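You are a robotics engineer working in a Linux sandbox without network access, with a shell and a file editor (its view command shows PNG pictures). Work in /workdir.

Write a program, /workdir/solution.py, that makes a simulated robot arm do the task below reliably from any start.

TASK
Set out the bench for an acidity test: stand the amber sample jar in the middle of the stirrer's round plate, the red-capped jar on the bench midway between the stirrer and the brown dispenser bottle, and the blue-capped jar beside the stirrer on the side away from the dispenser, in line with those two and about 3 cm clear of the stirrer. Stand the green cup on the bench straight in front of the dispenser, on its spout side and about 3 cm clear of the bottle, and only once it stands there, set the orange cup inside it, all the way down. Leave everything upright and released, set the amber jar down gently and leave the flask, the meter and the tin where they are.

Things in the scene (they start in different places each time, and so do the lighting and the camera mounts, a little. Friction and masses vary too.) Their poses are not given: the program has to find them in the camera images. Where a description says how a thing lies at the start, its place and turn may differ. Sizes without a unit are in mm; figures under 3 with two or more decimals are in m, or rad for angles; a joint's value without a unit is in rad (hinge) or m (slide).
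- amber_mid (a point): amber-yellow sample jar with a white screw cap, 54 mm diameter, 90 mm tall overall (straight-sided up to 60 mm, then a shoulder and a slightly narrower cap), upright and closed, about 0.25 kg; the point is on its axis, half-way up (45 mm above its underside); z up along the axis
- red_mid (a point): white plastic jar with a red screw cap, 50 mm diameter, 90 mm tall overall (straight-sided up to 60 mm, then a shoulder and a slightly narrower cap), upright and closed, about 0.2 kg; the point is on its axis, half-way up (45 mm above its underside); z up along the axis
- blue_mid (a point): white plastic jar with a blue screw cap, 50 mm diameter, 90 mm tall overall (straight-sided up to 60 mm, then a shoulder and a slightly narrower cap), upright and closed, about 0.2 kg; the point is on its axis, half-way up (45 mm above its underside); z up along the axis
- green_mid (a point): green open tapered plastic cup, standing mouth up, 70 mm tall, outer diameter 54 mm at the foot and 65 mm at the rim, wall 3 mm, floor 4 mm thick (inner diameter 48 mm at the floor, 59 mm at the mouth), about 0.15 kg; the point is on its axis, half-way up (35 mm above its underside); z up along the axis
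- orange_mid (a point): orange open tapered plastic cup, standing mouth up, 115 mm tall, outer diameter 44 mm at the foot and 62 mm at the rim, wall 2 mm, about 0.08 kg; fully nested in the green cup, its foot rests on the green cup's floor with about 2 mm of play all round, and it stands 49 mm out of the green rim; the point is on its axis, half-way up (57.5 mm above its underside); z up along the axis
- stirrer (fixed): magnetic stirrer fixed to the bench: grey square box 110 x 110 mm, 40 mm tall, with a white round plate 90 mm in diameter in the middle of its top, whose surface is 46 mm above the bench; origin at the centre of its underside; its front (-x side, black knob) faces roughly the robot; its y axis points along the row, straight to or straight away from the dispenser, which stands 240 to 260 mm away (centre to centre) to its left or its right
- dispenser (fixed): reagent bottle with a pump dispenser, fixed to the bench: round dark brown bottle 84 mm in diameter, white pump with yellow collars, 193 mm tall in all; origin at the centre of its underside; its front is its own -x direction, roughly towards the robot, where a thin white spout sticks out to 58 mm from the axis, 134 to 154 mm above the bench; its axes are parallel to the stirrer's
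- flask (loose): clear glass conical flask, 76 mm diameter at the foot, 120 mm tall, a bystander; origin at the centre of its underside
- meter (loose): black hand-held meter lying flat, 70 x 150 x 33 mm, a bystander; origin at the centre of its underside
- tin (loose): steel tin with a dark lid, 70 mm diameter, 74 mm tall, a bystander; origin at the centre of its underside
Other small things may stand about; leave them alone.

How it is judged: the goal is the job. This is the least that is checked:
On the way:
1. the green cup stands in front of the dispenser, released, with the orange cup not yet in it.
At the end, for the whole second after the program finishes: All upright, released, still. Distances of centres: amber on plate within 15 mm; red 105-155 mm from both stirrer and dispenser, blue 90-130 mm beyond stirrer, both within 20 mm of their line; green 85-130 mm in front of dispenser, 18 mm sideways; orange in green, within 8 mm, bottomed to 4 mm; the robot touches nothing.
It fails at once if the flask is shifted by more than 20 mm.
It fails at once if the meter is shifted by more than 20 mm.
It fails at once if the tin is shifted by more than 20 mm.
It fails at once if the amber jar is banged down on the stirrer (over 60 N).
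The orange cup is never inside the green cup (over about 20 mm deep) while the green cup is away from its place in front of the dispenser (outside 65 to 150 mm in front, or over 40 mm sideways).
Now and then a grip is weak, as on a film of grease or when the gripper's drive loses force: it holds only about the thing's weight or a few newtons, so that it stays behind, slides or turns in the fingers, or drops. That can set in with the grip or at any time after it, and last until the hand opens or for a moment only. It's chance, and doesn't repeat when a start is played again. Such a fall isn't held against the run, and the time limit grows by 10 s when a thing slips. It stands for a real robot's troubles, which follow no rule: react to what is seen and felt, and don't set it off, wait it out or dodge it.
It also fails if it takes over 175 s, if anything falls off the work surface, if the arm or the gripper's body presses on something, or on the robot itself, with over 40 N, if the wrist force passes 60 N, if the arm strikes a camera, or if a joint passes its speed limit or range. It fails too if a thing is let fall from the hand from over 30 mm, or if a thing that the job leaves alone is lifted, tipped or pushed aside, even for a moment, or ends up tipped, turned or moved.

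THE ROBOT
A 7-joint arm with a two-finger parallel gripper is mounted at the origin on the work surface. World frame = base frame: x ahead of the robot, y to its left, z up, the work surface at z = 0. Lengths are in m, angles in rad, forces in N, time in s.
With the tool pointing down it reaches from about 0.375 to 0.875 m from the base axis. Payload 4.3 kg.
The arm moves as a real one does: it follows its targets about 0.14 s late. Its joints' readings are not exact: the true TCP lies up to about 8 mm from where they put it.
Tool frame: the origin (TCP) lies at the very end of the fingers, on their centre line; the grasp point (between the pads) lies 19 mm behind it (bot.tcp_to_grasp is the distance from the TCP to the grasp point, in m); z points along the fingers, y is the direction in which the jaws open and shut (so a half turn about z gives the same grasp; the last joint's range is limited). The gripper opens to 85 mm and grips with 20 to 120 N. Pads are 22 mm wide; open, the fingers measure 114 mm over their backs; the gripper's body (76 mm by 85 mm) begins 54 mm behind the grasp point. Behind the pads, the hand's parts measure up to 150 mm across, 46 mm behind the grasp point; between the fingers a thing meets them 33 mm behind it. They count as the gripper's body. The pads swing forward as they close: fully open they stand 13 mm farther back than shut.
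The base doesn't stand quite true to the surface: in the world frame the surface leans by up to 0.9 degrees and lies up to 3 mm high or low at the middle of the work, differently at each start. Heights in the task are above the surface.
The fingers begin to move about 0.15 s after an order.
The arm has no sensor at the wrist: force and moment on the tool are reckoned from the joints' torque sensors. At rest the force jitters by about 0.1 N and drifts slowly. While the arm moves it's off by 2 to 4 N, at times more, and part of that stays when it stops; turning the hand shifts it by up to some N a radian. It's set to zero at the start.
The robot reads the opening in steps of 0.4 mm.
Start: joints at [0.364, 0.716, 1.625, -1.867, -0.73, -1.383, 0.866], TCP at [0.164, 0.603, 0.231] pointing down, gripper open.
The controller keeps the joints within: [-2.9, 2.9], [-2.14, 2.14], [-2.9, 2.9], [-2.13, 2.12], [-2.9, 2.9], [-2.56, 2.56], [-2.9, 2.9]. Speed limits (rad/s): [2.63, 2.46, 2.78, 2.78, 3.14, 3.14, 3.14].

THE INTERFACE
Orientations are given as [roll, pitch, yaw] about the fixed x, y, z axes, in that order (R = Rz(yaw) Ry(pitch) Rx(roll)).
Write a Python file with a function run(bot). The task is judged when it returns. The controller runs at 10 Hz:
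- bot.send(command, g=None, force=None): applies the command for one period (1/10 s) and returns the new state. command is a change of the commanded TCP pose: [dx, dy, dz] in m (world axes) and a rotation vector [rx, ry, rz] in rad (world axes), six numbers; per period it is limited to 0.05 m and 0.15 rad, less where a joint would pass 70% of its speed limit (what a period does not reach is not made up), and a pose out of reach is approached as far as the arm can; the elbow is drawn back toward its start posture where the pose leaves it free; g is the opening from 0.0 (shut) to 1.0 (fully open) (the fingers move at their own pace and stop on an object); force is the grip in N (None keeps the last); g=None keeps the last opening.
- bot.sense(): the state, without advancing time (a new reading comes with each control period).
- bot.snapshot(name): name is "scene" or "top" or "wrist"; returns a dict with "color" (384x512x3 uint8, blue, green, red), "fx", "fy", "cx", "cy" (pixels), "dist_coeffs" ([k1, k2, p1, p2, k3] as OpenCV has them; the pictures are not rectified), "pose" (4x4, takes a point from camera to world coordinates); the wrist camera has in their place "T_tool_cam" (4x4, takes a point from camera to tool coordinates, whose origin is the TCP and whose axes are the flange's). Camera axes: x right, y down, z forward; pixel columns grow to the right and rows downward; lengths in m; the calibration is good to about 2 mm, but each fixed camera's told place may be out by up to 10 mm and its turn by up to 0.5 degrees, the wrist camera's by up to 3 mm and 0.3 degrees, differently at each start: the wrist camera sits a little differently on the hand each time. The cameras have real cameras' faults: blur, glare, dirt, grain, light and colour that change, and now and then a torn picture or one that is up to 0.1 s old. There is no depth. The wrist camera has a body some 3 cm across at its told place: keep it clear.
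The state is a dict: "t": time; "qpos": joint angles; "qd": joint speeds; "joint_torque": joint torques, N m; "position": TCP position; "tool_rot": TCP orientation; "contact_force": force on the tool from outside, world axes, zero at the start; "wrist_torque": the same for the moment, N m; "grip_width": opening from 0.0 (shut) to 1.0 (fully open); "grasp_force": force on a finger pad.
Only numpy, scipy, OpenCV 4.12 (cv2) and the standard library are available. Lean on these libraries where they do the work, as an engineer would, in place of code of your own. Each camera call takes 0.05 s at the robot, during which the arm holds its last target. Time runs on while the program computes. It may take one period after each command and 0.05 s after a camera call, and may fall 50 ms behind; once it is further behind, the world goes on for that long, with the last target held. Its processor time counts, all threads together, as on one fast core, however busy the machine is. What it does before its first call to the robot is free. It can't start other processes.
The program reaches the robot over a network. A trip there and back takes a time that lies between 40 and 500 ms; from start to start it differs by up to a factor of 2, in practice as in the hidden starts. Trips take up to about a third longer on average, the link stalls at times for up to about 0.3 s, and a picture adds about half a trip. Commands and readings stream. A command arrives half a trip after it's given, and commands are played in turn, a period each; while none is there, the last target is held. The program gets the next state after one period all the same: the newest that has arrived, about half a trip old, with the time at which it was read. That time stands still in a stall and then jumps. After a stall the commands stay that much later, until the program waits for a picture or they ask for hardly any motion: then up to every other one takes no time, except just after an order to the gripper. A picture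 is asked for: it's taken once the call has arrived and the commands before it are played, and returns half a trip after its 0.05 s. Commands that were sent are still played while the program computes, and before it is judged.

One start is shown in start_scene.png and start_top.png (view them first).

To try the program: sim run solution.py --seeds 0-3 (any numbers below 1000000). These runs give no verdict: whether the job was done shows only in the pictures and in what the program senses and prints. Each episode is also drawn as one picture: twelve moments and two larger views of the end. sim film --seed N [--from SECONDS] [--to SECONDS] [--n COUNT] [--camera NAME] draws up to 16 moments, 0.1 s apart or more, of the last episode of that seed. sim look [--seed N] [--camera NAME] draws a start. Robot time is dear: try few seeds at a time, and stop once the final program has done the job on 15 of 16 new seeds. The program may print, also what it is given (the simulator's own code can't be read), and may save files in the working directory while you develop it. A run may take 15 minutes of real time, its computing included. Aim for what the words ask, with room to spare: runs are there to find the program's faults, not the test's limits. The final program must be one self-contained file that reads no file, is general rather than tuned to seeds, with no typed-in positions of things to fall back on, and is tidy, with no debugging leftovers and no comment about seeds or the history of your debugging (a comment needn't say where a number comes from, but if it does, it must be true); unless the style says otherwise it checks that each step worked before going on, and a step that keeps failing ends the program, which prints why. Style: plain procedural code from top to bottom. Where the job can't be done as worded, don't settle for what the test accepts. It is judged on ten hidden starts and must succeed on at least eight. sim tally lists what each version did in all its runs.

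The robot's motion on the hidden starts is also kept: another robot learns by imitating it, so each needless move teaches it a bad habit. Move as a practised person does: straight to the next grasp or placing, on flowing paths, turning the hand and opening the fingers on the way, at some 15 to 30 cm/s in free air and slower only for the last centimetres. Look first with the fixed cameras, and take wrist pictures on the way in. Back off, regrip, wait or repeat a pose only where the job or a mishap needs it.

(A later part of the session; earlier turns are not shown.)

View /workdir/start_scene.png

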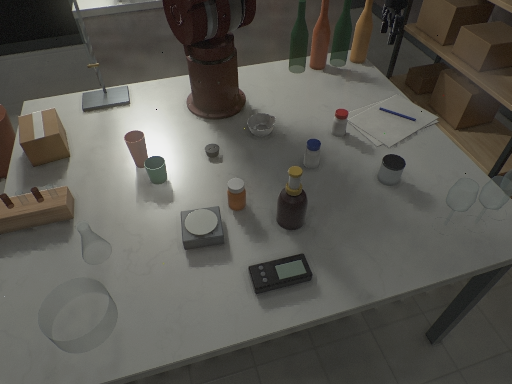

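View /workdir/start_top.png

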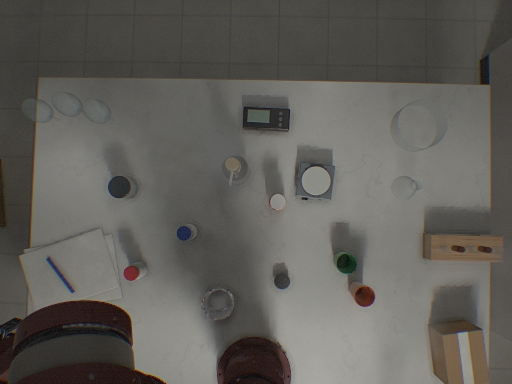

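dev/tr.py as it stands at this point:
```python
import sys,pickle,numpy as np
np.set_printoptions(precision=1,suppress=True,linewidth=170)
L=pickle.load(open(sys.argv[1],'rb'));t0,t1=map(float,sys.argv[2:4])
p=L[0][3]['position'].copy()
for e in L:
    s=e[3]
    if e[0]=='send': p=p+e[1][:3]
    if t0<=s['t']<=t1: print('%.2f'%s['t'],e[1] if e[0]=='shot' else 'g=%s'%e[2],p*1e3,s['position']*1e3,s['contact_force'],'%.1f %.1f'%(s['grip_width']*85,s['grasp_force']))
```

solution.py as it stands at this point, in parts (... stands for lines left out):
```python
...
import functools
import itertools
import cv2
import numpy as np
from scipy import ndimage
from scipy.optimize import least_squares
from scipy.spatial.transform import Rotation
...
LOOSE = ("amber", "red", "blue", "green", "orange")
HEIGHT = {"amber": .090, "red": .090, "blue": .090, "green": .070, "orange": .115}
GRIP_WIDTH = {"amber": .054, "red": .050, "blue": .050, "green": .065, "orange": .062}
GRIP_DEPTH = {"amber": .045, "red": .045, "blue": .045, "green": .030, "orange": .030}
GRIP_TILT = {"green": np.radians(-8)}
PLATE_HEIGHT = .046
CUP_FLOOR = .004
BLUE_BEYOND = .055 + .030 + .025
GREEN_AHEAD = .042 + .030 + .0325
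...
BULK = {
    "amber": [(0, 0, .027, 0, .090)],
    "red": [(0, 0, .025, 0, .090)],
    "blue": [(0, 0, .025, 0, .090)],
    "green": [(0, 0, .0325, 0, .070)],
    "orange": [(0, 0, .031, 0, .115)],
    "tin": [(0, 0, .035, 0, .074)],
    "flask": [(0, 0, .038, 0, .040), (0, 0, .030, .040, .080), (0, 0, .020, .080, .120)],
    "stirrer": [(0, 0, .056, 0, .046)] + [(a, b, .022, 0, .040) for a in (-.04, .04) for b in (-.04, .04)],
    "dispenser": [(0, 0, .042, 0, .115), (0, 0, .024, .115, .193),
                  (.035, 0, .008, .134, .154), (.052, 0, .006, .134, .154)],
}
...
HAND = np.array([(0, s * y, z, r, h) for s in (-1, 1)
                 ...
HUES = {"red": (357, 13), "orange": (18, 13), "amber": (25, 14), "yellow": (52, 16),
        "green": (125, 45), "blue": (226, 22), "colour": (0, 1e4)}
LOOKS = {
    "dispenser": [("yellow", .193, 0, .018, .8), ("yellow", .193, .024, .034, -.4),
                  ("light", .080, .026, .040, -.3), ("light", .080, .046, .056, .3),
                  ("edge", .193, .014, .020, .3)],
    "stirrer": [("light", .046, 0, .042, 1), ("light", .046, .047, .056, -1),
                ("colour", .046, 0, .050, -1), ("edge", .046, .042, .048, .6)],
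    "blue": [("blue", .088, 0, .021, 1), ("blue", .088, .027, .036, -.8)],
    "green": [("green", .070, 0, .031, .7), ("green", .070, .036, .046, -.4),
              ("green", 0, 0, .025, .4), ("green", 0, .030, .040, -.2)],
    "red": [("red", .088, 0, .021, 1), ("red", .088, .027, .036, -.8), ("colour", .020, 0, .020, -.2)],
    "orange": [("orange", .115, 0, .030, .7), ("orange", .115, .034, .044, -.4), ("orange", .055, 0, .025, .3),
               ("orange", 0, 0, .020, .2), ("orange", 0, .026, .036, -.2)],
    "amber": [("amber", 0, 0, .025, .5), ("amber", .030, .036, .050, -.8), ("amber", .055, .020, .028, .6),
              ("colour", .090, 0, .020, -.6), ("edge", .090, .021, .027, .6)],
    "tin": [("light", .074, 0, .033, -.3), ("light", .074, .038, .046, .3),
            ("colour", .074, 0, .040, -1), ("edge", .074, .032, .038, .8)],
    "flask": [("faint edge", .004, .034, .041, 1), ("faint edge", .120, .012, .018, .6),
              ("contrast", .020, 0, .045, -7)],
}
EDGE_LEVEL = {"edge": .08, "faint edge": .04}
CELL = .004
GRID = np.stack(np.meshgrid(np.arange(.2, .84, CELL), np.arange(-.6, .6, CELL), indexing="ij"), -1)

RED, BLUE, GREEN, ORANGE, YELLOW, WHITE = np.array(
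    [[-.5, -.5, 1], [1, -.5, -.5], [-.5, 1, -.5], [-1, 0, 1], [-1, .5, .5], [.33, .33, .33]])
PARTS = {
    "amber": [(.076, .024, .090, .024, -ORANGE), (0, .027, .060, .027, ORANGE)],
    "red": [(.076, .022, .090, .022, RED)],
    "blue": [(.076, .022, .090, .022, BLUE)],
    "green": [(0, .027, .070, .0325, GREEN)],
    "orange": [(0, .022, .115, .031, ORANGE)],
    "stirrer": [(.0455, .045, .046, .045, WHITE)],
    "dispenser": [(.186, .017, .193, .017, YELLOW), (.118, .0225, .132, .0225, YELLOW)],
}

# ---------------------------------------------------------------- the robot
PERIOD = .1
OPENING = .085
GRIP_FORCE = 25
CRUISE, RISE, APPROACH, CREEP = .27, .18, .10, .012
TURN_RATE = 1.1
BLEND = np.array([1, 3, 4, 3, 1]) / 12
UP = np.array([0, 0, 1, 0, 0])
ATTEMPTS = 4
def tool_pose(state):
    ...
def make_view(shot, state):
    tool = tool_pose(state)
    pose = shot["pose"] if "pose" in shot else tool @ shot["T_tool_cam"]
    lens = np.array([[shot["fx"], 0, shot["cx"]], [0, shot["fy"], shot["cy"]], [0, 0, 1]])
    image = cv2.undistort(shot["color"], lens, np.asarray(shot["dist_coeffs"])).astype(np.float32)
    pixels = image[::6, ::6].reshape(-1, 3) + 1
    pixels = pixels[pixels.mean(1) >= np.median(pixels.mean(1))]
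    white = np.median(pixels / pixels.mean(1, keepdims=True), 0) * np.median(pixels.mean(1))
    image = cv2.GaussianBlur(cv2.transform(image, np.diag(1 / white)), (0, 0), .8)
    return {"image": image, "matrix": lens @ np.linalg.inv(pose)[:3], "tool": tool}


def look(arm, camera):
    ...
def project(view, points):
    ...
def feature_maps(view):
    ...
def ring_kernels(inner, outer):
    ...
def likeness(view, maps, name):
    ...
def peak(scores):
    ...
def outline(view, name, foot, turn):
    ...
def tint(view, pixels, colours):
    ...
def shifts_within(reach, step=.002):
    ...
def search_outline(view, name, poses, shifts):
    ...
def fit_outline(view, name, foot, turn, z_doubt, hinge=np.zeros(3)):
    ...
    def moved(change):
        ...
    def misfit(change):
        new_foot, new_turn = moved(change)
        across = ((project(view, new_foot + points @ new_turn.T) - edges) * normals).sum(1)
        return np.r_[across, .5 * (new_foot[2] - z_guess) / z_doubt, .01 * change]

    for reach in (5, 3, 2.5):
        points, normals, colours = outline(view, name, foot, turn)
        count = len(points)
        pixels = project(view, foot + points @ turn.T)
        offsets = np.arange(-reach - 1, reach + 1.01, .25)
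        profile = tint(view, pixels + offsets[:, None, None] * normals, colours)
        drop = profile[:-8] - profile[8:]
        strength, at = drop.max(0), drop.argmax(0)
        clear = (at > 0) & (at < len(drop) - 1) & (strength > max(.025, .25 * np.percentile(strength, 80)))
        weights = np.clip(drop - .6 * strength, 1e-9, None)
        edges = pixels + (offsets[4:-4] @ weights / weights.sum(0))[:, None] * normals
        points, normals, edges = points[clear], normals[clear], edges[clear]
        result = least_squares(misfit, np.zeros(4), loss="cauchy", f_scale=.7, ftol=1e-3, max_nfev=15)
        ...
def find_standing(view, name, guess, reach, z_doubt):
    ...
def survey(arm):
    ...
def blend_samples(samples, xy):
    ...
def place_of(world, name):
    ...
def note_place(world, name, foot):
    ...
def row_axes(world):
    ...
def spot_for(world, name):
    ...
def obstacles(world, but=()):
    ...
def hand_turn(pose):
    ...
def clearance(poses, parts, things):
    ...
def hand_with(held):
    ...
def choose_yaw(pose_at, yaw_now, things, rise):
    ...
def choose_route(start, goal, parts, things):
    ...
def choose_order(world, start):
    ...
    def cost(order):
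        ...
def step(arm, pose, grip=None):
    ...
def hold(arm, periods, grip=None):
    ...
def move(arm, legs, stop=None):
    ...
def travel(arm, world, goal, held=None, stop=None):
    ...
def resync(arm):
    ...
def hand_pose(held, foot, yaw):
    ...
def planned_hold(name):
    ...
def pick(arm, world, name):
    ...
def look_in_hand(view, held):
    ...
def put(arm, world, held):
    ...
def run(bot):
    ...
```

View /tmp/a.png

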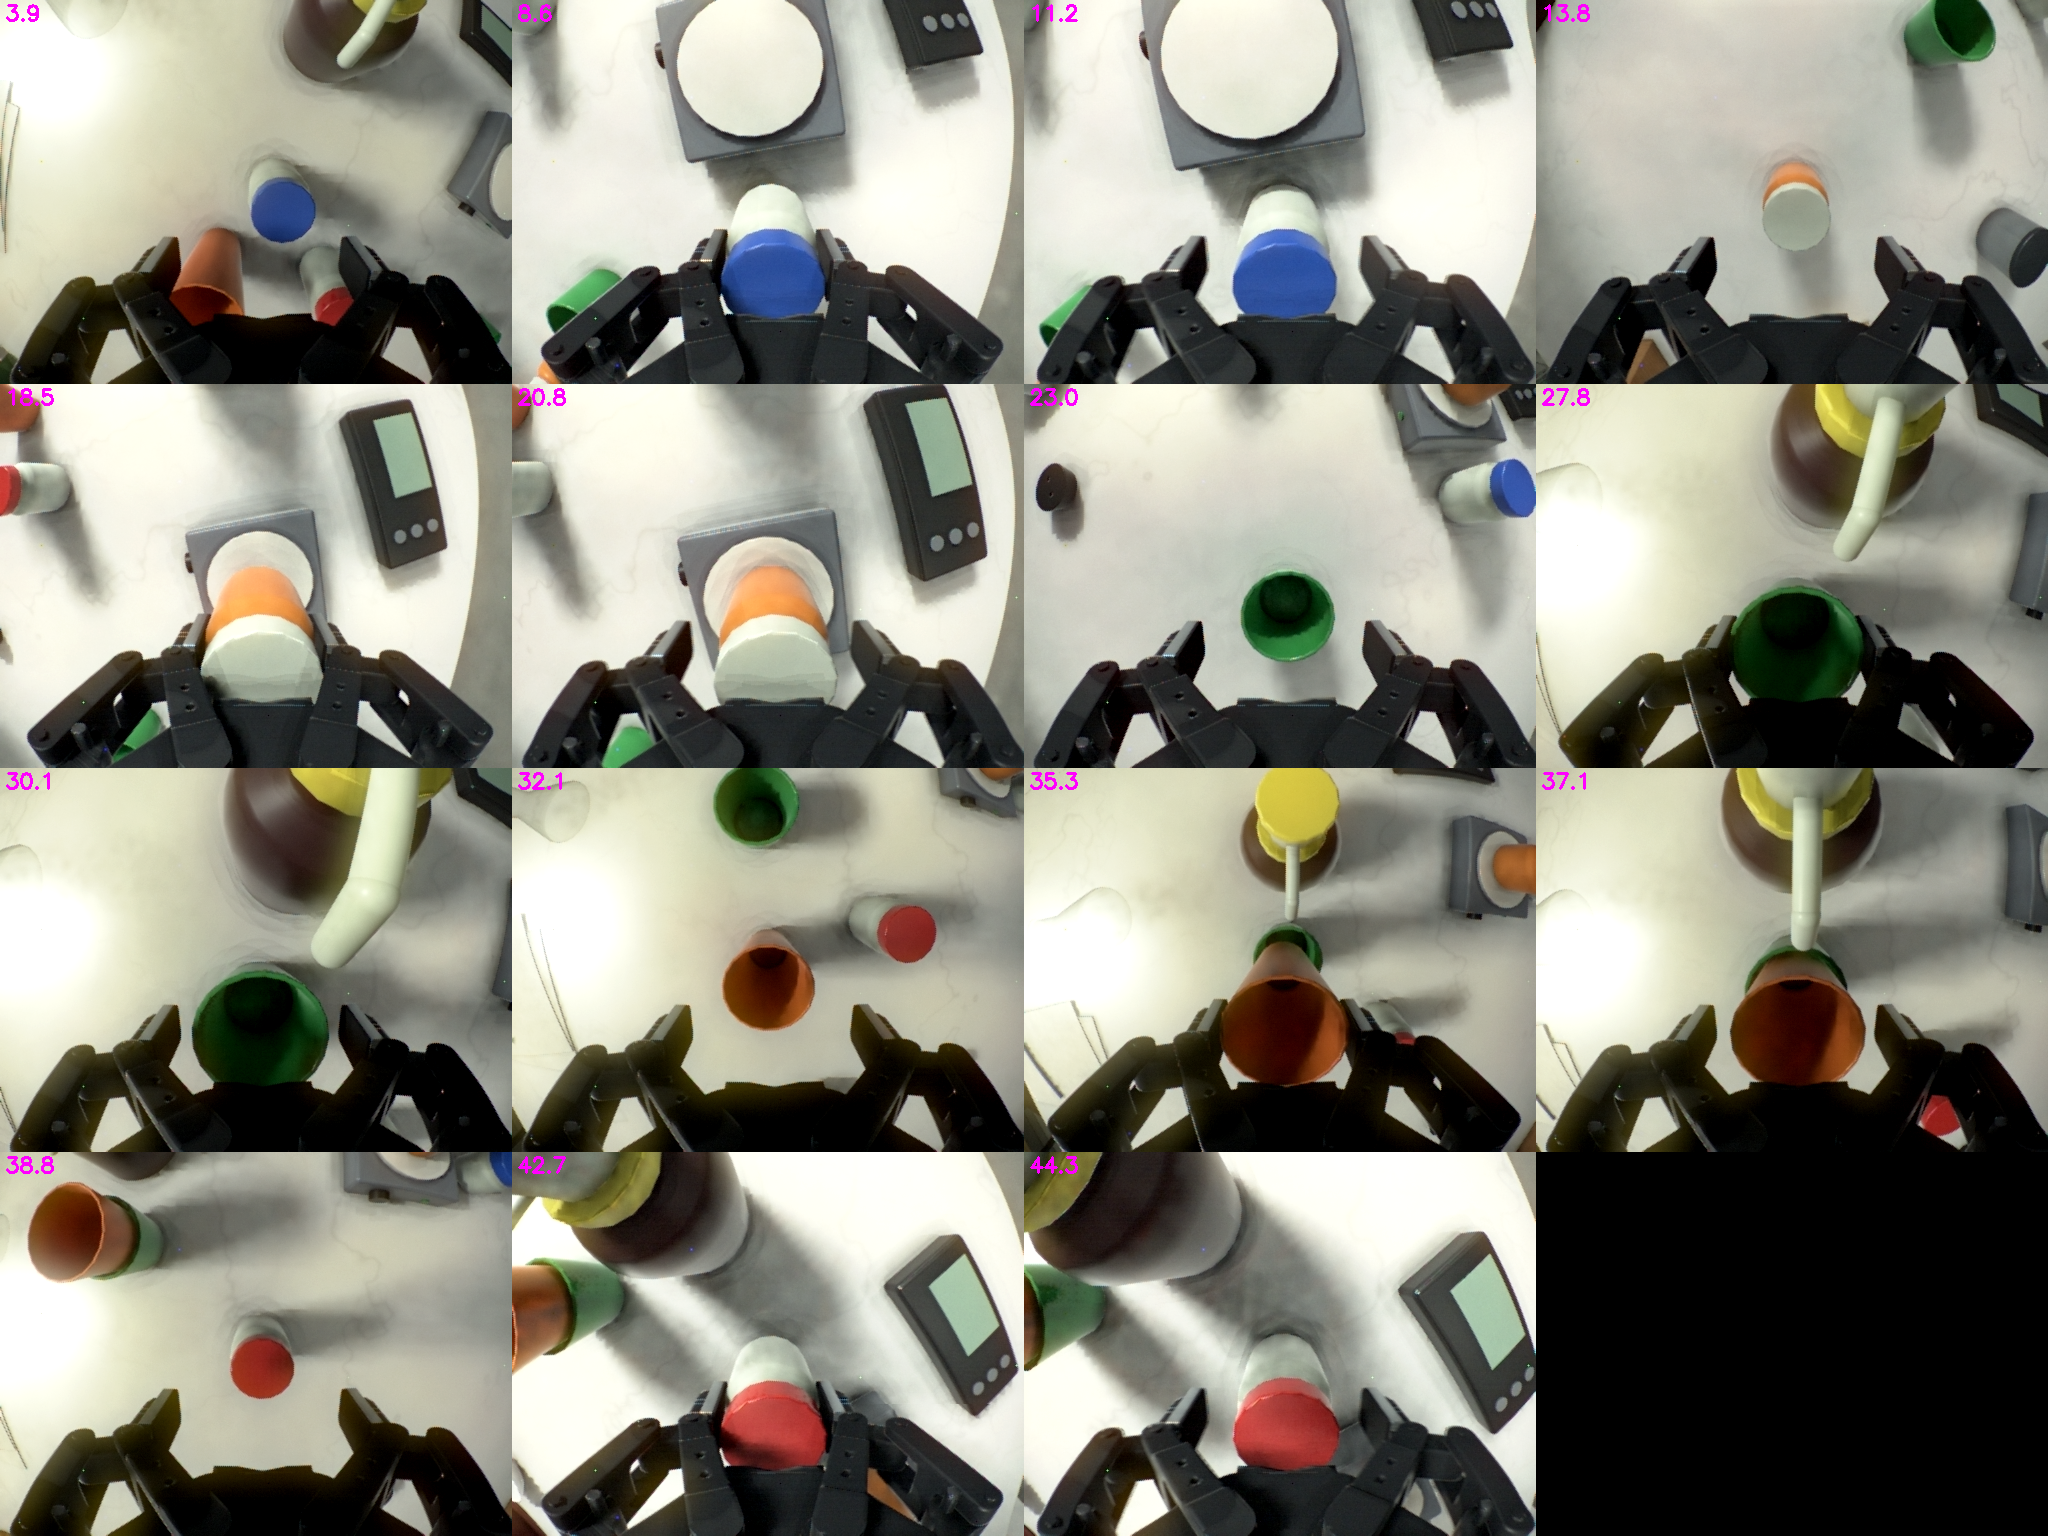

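```bash
cd /workdir; python3 dev/tr.py data/r_16504747.pkl 24.2 25.2;echo; python3 dev/tr.py data/r_16504747.pkl 29.1 30;echo; python3 dev/tr.py data/r_16504747.pkl 33.3 34.2;echo; python3 dev/tr.py data/r_16504747.pkl 35.9 37; echo;python3 dev/tr.py data/r_16504747.pkl 43.2 44.2
python3 -c "
import pickle,cv2,numpy as np
L=pickle.load(open('data/r_16504747.pkl','rb'))
W=[e[2]['color'] for e in L if e[0]=='shot' and e[1]=='wrist']
I=[cv2.resize(W[i][160:330,180:350],(510,510),interpolation=cv2.INTER_CUBIC) for i in (1,4,7,10,2,5,8,13)]
cv2.imwrite('/tmp/a.png',np.vstack([np.hstack(I[:4]),np.hstack(I[4:])]))"
```

View /tmp/a.png

```text
24.28 g=None [ 529.3 -208.8   39.8] [ 529.8 -208.5   40.6] [ 1.5  1.2 -0.4] 77.2 0.0
24.38 g=None [ 529.3 -208.8   39.8] [ 529.7 -208.7   40.5] [-3.1  1.  30.8] 63.8 22.5
24.48 g=None [ 529.3 -208.8   39.8] [ 529.7 -208.7   40.6] [-2.7  0.6 33.7] 63.8 19.3
24.58 g=None [ 529.3 -208.8   41.3] [ 529.7 -208.7   40.6] [-2.6  0.6 33.7] 63.8 19.3
24.68 g=None [ 529.3 -208.8   47.3] [ 529.7 -208.7   40.6] [-2.7  0.5 33.7] 63.8 19.3
24.78 g=None [ 529.2 -208.6   59.6] [ 529.8 -208.8   40.8] [-1.9  1.9 18.4] 63.8 22.6
24.88 g=None [ 528.9 -206.8   77.6] [ 529.9 -207.    44. ] [ 2.3  0.3 -3.1] 63.4 27.9
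24.98 g=None [ 527.7 -200.9   98.2] [ 527.1 -204.6   54.4] [ 1.6  0.6 -3.8] 63.4 27.9
25.08 g=None [ 525.2 -188.8  118.5] [ 526.2 -202.    71.9] [ 2.2  1.2 -3.4] 63.4 27.9
25.18 g=None [ 521.6 -170.9  136.4] [ 526.7 -197.9   90.9] [ 2.1  0.5 -1.4] 63.4 27.9

29.17 g=None [571.9 220.   42.6] [571.9 220.3  45.3] [-1.9  0.5 -2.6] 63.4 28.0
29.26 g=None [571.9 220.   41.4] [571.9 220.3  44.3] [-2.2  0.3 -2.5] 63.4 28.0
29.37 g=None [571.9 220.   40.3] [572.  220.3  43.1] [-2.5  0.4 -2.2] 63.4 28.0
29.46 g=None [571.9 220.   39.2] [572.  220.3  42.1] [-2.5  0.1 -2.2] 63.4 28.0
29.57 g=None [571.9 220.   38.5] [572.1 220.2  40.9] [-7.7 -1.7 35.1] 63.4 29.9
29.67 g=1 [571.9 220.   40.9] [572.7 220.3  40.6] [-9.7 -1.3 44.6] 63.4 30.0
29.77 g=None [571.9 220.   40.9] [572.8 220.3  40.6] [-10.9  -1.   49. ] 63.4 30.2
29.86 g=None [571.9 220.   40.9] [572.7 220.3  40.4] [-2.6  0.4 -0.7] 71.4 0.0
29.97 g=None [571.9 220.   40.9] [572.7 220.3  40.4] [-2.5  0.1 -0.5] 84.4 0.0

33.30 g=None [441.7 197.6  87.5] [441.7 198.3  88. ] [-5.2  0.2  0.9] 85.1 0.0
33.40 g=None [441.7 197.6  87.5] [441.8 198.   88. ] [-5.1  0.   0.7] 77.2 0.0
33.50 g=None [441.7 197.6  87.5] [441.9 197.8  88. ] [-5.3 -0.   0.8] 63.8 0.1
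33.60 g=None [441.7 197.6  87.5] [442.1 197.7  88.1] [-6.  -0.  25.2] 61.2 21.2
33.70 g=None [441.7 197.6  87.5] [442.1 197.7  88.1] [-6.   0.1 25. ] 61.2 21.3
33.80 g=None [441.7 197.6  89. ] [442.1 197.6  88.1] [-5.9  0.1 25. ] 61.2 21.3
33.90 g=None [441.7 197.6  95. ] [442.1 197.7  88.1] [-6.   0.3 23. ] 61.2 21.7
34.00 g=None [442.2 197.8 107.2] [442.6 197.8  89. ] [-4.9 -0.  -0.9] 60.9 27.3
34.10 g=None [445.3 199.4 124.1] [440.8 196.   92.9] [-3.9  0.5 -1.3] 60.9 27.4
34.20 g=None [453.9 203.5 141.9] [436.6 194.4 102.8] [-5.2  0.2 -1.6] 60.9 27.4

35.97 g=None [567.3 218.4 119.1] [567.  216.6 139.8] [-4.2  0.8  0.9] 60.9 27.4
36.07 g=None [567.3 218.4 109.1] [566.7 217.  129.3] [-4.1  0.7  0.7] 60.9 27.4
36.16 g=None [567.3 218.4  99.5] [566.8 218.  120.4] [-4.6  0.7  0. ] 60.9 27.4
36.27 g=None [567.3 218.4  91.4] [567.  218.6 110.2] [-4.9  1.2  0.6] 60.9 27.4
36.37 g=None [567.3 218.4  85.9] [567.2 218.5 100.9] [-4.4  1.3  0.1] 60.9 27.4
36.46 g=None [567.3 218.4  83. ] [567.  218.3  93.1] [-4.3  0.6  0.1] 60.9 27.4
36.57 g=None [567.3 218.4  81.5] [568.2 217.8  87.6] [-7.5 -4.9 50.7] 60.9 28.8
36.67 g=1 [567.3 218.4  87.6] [568.9 218.3  85.1] [-6.9 -4.2 50.5] 60.9 28.3
36.77 g=None [567.3 218.4  87.6] [569.  218.6  84.2] [-5.6 -7.9 41.4] 60.9 27.7
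36.87 g=None [567.3 218.4  87.6] [568.8 220.5  84.8] [-4.2 -0.5 -0.2] 68.8 0.0
36.97 g=None [567.3 218.4  87.6] [567.5 220.9  85.6] [-3.8 -0.6  0. ] 82.2 0.0

43.21 g=None [686.7 102.4  48.7] [689.4 104.6  66.1] [-0.6  1.5 -2.1] 48.5 26.4
43.31 g=None [686.8 102.3  44.9] [687.1 102.3  56.3] [-1.   0.9 -2.7] 48.5 26.4
43.41 g=None [686.8 102.3  43.1] [685.2 100.9  47.8] [-0.4  0.8 -3.1] 48.5 26.4
43.50 g=None [686.8 102.3  41.9] [685.5 101.8  43.9] [ 0.5  0.5 -3.1] 48.5 26.4
43.61 g=None [686.8 102.3  40.7] [687.3 103.6  43.1] [-0.3  0.3  1.5] 48.5 26.7
43.71 g=None [686.8 102.3  39.5] [687.9 103.6  43.1] [-0.2  1.7  6.5] 48.5 27.2
43.81 g=1 [686.8 102.3  43.1] [688.2 103.6  42.9] [-6.5  0.9 40.3] 48.5 29.9
43.91 g=None [686.8 102.3  43.1] [688.6 103.6  43. ] [-3.1  0.5 22.5] 48.5 28.4
44.01 g=None [686.8 102.3  43.1] [687.8 103.3  43.5] [ 0.5  0.1 -0.7] 58.0 0.0
44.11 g=None [686.8 102.3  43.1] [687.3 102.7  44.1] [ 0.7  0.2 -0.7] 72.1 0.0
```

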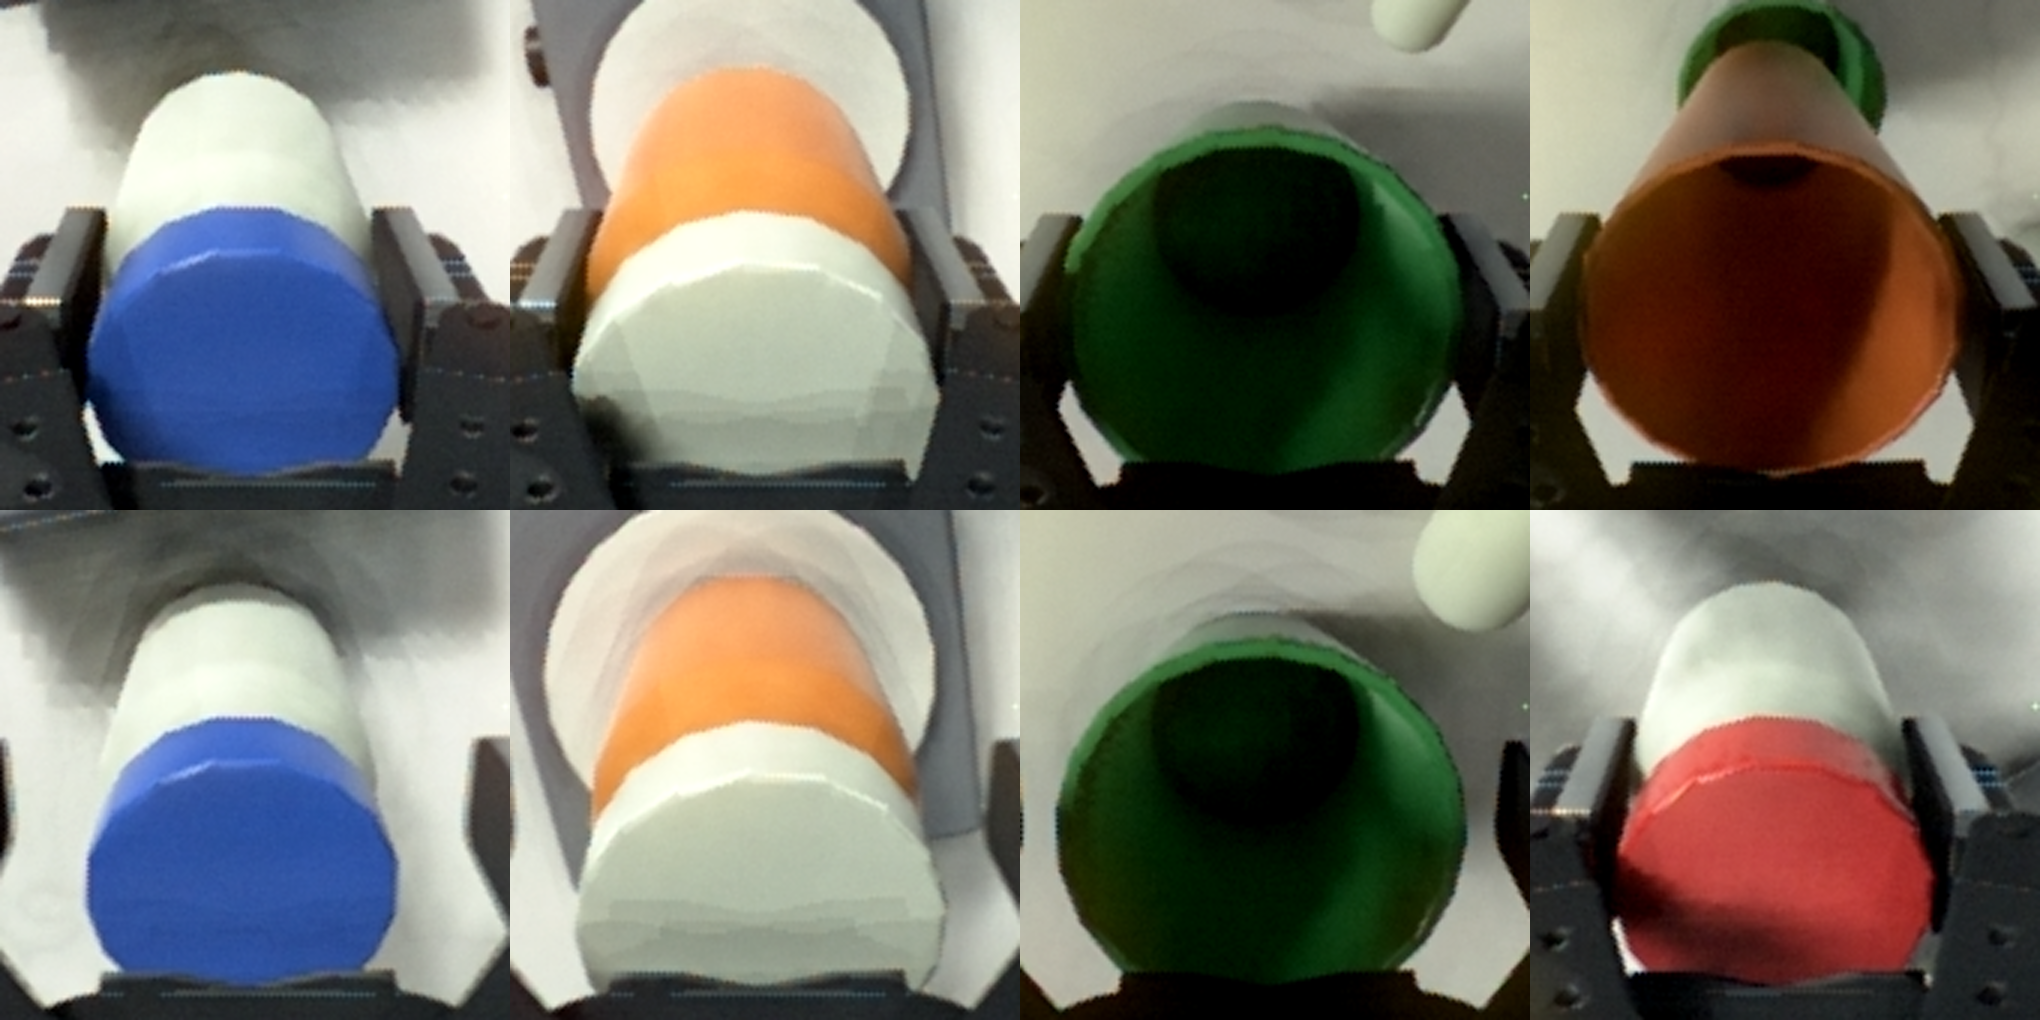

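```bash
cd /workdir; python3 - <<'E'
s=open('solution.py').read()
s=s.replace('''"green": [(0, .027, .070, .0325, GREEN)],
    "orange": [(0, .022, .115, .031, ORANGE)],''','''"green": [(.0695, .0325, .070, .0325, GREEN), (0, .027, .070, .0325, GREEN)],
    "orange": [(.1145, .031, .115, .031, ORANGE), (0, .022, .115, .031, ORANGE)],''')
s=s.replace('''    return {"image": image, "matrix": lens @ np.linalg.inv(pose)[:3], "tool": tool}''','''    hidden = np.zeros(image.shape[:2], np.uint8)
    if "T_tool_cam" in shot:
        hidden[FINGER_ROW:] = cv2.inRange(image[FINGER_ROW:], (0, 0, 0), (.3, .3, .3))
    return {"image": image, "hidden": hidden, "matrix": lens @ np.linalg.inv(pose)[:3], "tool": tool}''')
s=s.replace("CELL = .004\n","FINGER_ROW = 220\nCELL = .004\n")
s=s.replace('''        weights = np.clip(drop - .6 * strength, 1e-9, None)
        edges = pixels + (offsets[4:-4] @ weights / weights.sum(0))[:, None] * normals
''','''        weights = np.clip(drop - .6 * strength, 1e-9, None)
        edges = pixels + (offsets[4:-4] @ weights / weights.sum(0))[:, None] * normals
        clear &= cv2.remap(view["hidden"], (edges + 3 * normals)[None].astype(np.float32), None, cv2.INTER_NEAREST)[0] == 0
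''')
open('solution.py','w').write(s)
E
cat > dev/off.py <<'E'
import sys,pickle;sys.path.insert(0,'/workdir')
from solution import *
import solution as S
np.set_printoptions(precision=1,suppress=True,linewidth=170)
def tile(v,name,f,R,Z=2):
    p,n,c=outline(v,name,f,R);m=project(v,f+p@R.T);c=(m.max(0)+m.min(0))/2
    im=cv2.warpAffine(np.clip(v['image']*200,0,255).astype(np.uint8),np.array([[Z,0,165-Z*c[0]],[0,Z,165-Z*c[1]]]),(330,330),flags=cv2.INTER_CUBIC)
    for x in m: cv2.circle(im,tuple(((x-c)*Z+165).round().astype(int)),1,(255,0,255),-1)
    return im
def save(T,n=6):
    while len(T)%n:T.append(T[0]*0)
    cv2.imwrite('/tmp/a.png',np.vstack([np.hstack(T[i:i+n]) for i in range(0,len(T),n)]))
if __name__=='__main__':
  L=pickle.load(open('/workdir/data/r_16504747.pkl','rb'))
  W=[make_view(e[2],e[3]) for e in L if e[0]=='shot' and e[1]=='wrist'];T=[]
  for k,name in enumerate(['blue','amber','green','orange','red']):
    h=planned_hold(name)
    for j in range(3):
        v=W[3*k+j];tool=v['tool'];foot=tool[:3,:3]@h['foot']+tool[:3,3]
        if j==0: foot=foot-[0,0,GRIP_DEPTH[name]+.035]
        f,s=find_standing(v,name,foot,.02,.02)
        print(name,j,tool[:3,:3].T@(f-foot)*1e3,round(s,2),'z',round(f[2]*1e3,1));T.append(tile(v,name,f,np.eye(3)))
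  save(T)
E
python3 dev/off.py
```

View /tmp/a.png

```text
blue 0 [ 4.6 13.8 -1.2] 0.92 z 0.7
blue 1 [-0.4 -2.8 -0.4] 0.44 z 31.7
blue 2 [-0.7 -3.1 -0.4] 0.7 z 0.7
amber 0 [-3.6 -1.7 10.8] 0.54 z -9.1
amber 1 [-0.7 -3.2 -6.1] 0.48 z 85.2
amber 2 [-0.2 -2.2 -7.5] 0.57 z 41.3
green 0 [ 0.3  0.4 -4.1] 0.94 z -0.1
green 1 [-0.5 -2.9  0.7] 0.4 z 30.4
green 2 [-0.7 -2.9 -0.1] 0.64 z 0.1
orange 0 [ 1.7 -4.7 -8.4] 0.9 z 3.2
orange 1 [-0.5 -2.4  0.3] 0.55 z 86.3
orange 2 [ 1.5 -1.9 -4.2] 0.6 z 5.7
red 0 [-0.8 -0.5  2.8] 0.83 z -1.4
red 1 [ 0.8 -2.8 -3. ] 0.38 z 32.9
red 2 [ 1.5 -2.3 -1.8] 0.67 z 0.5
```

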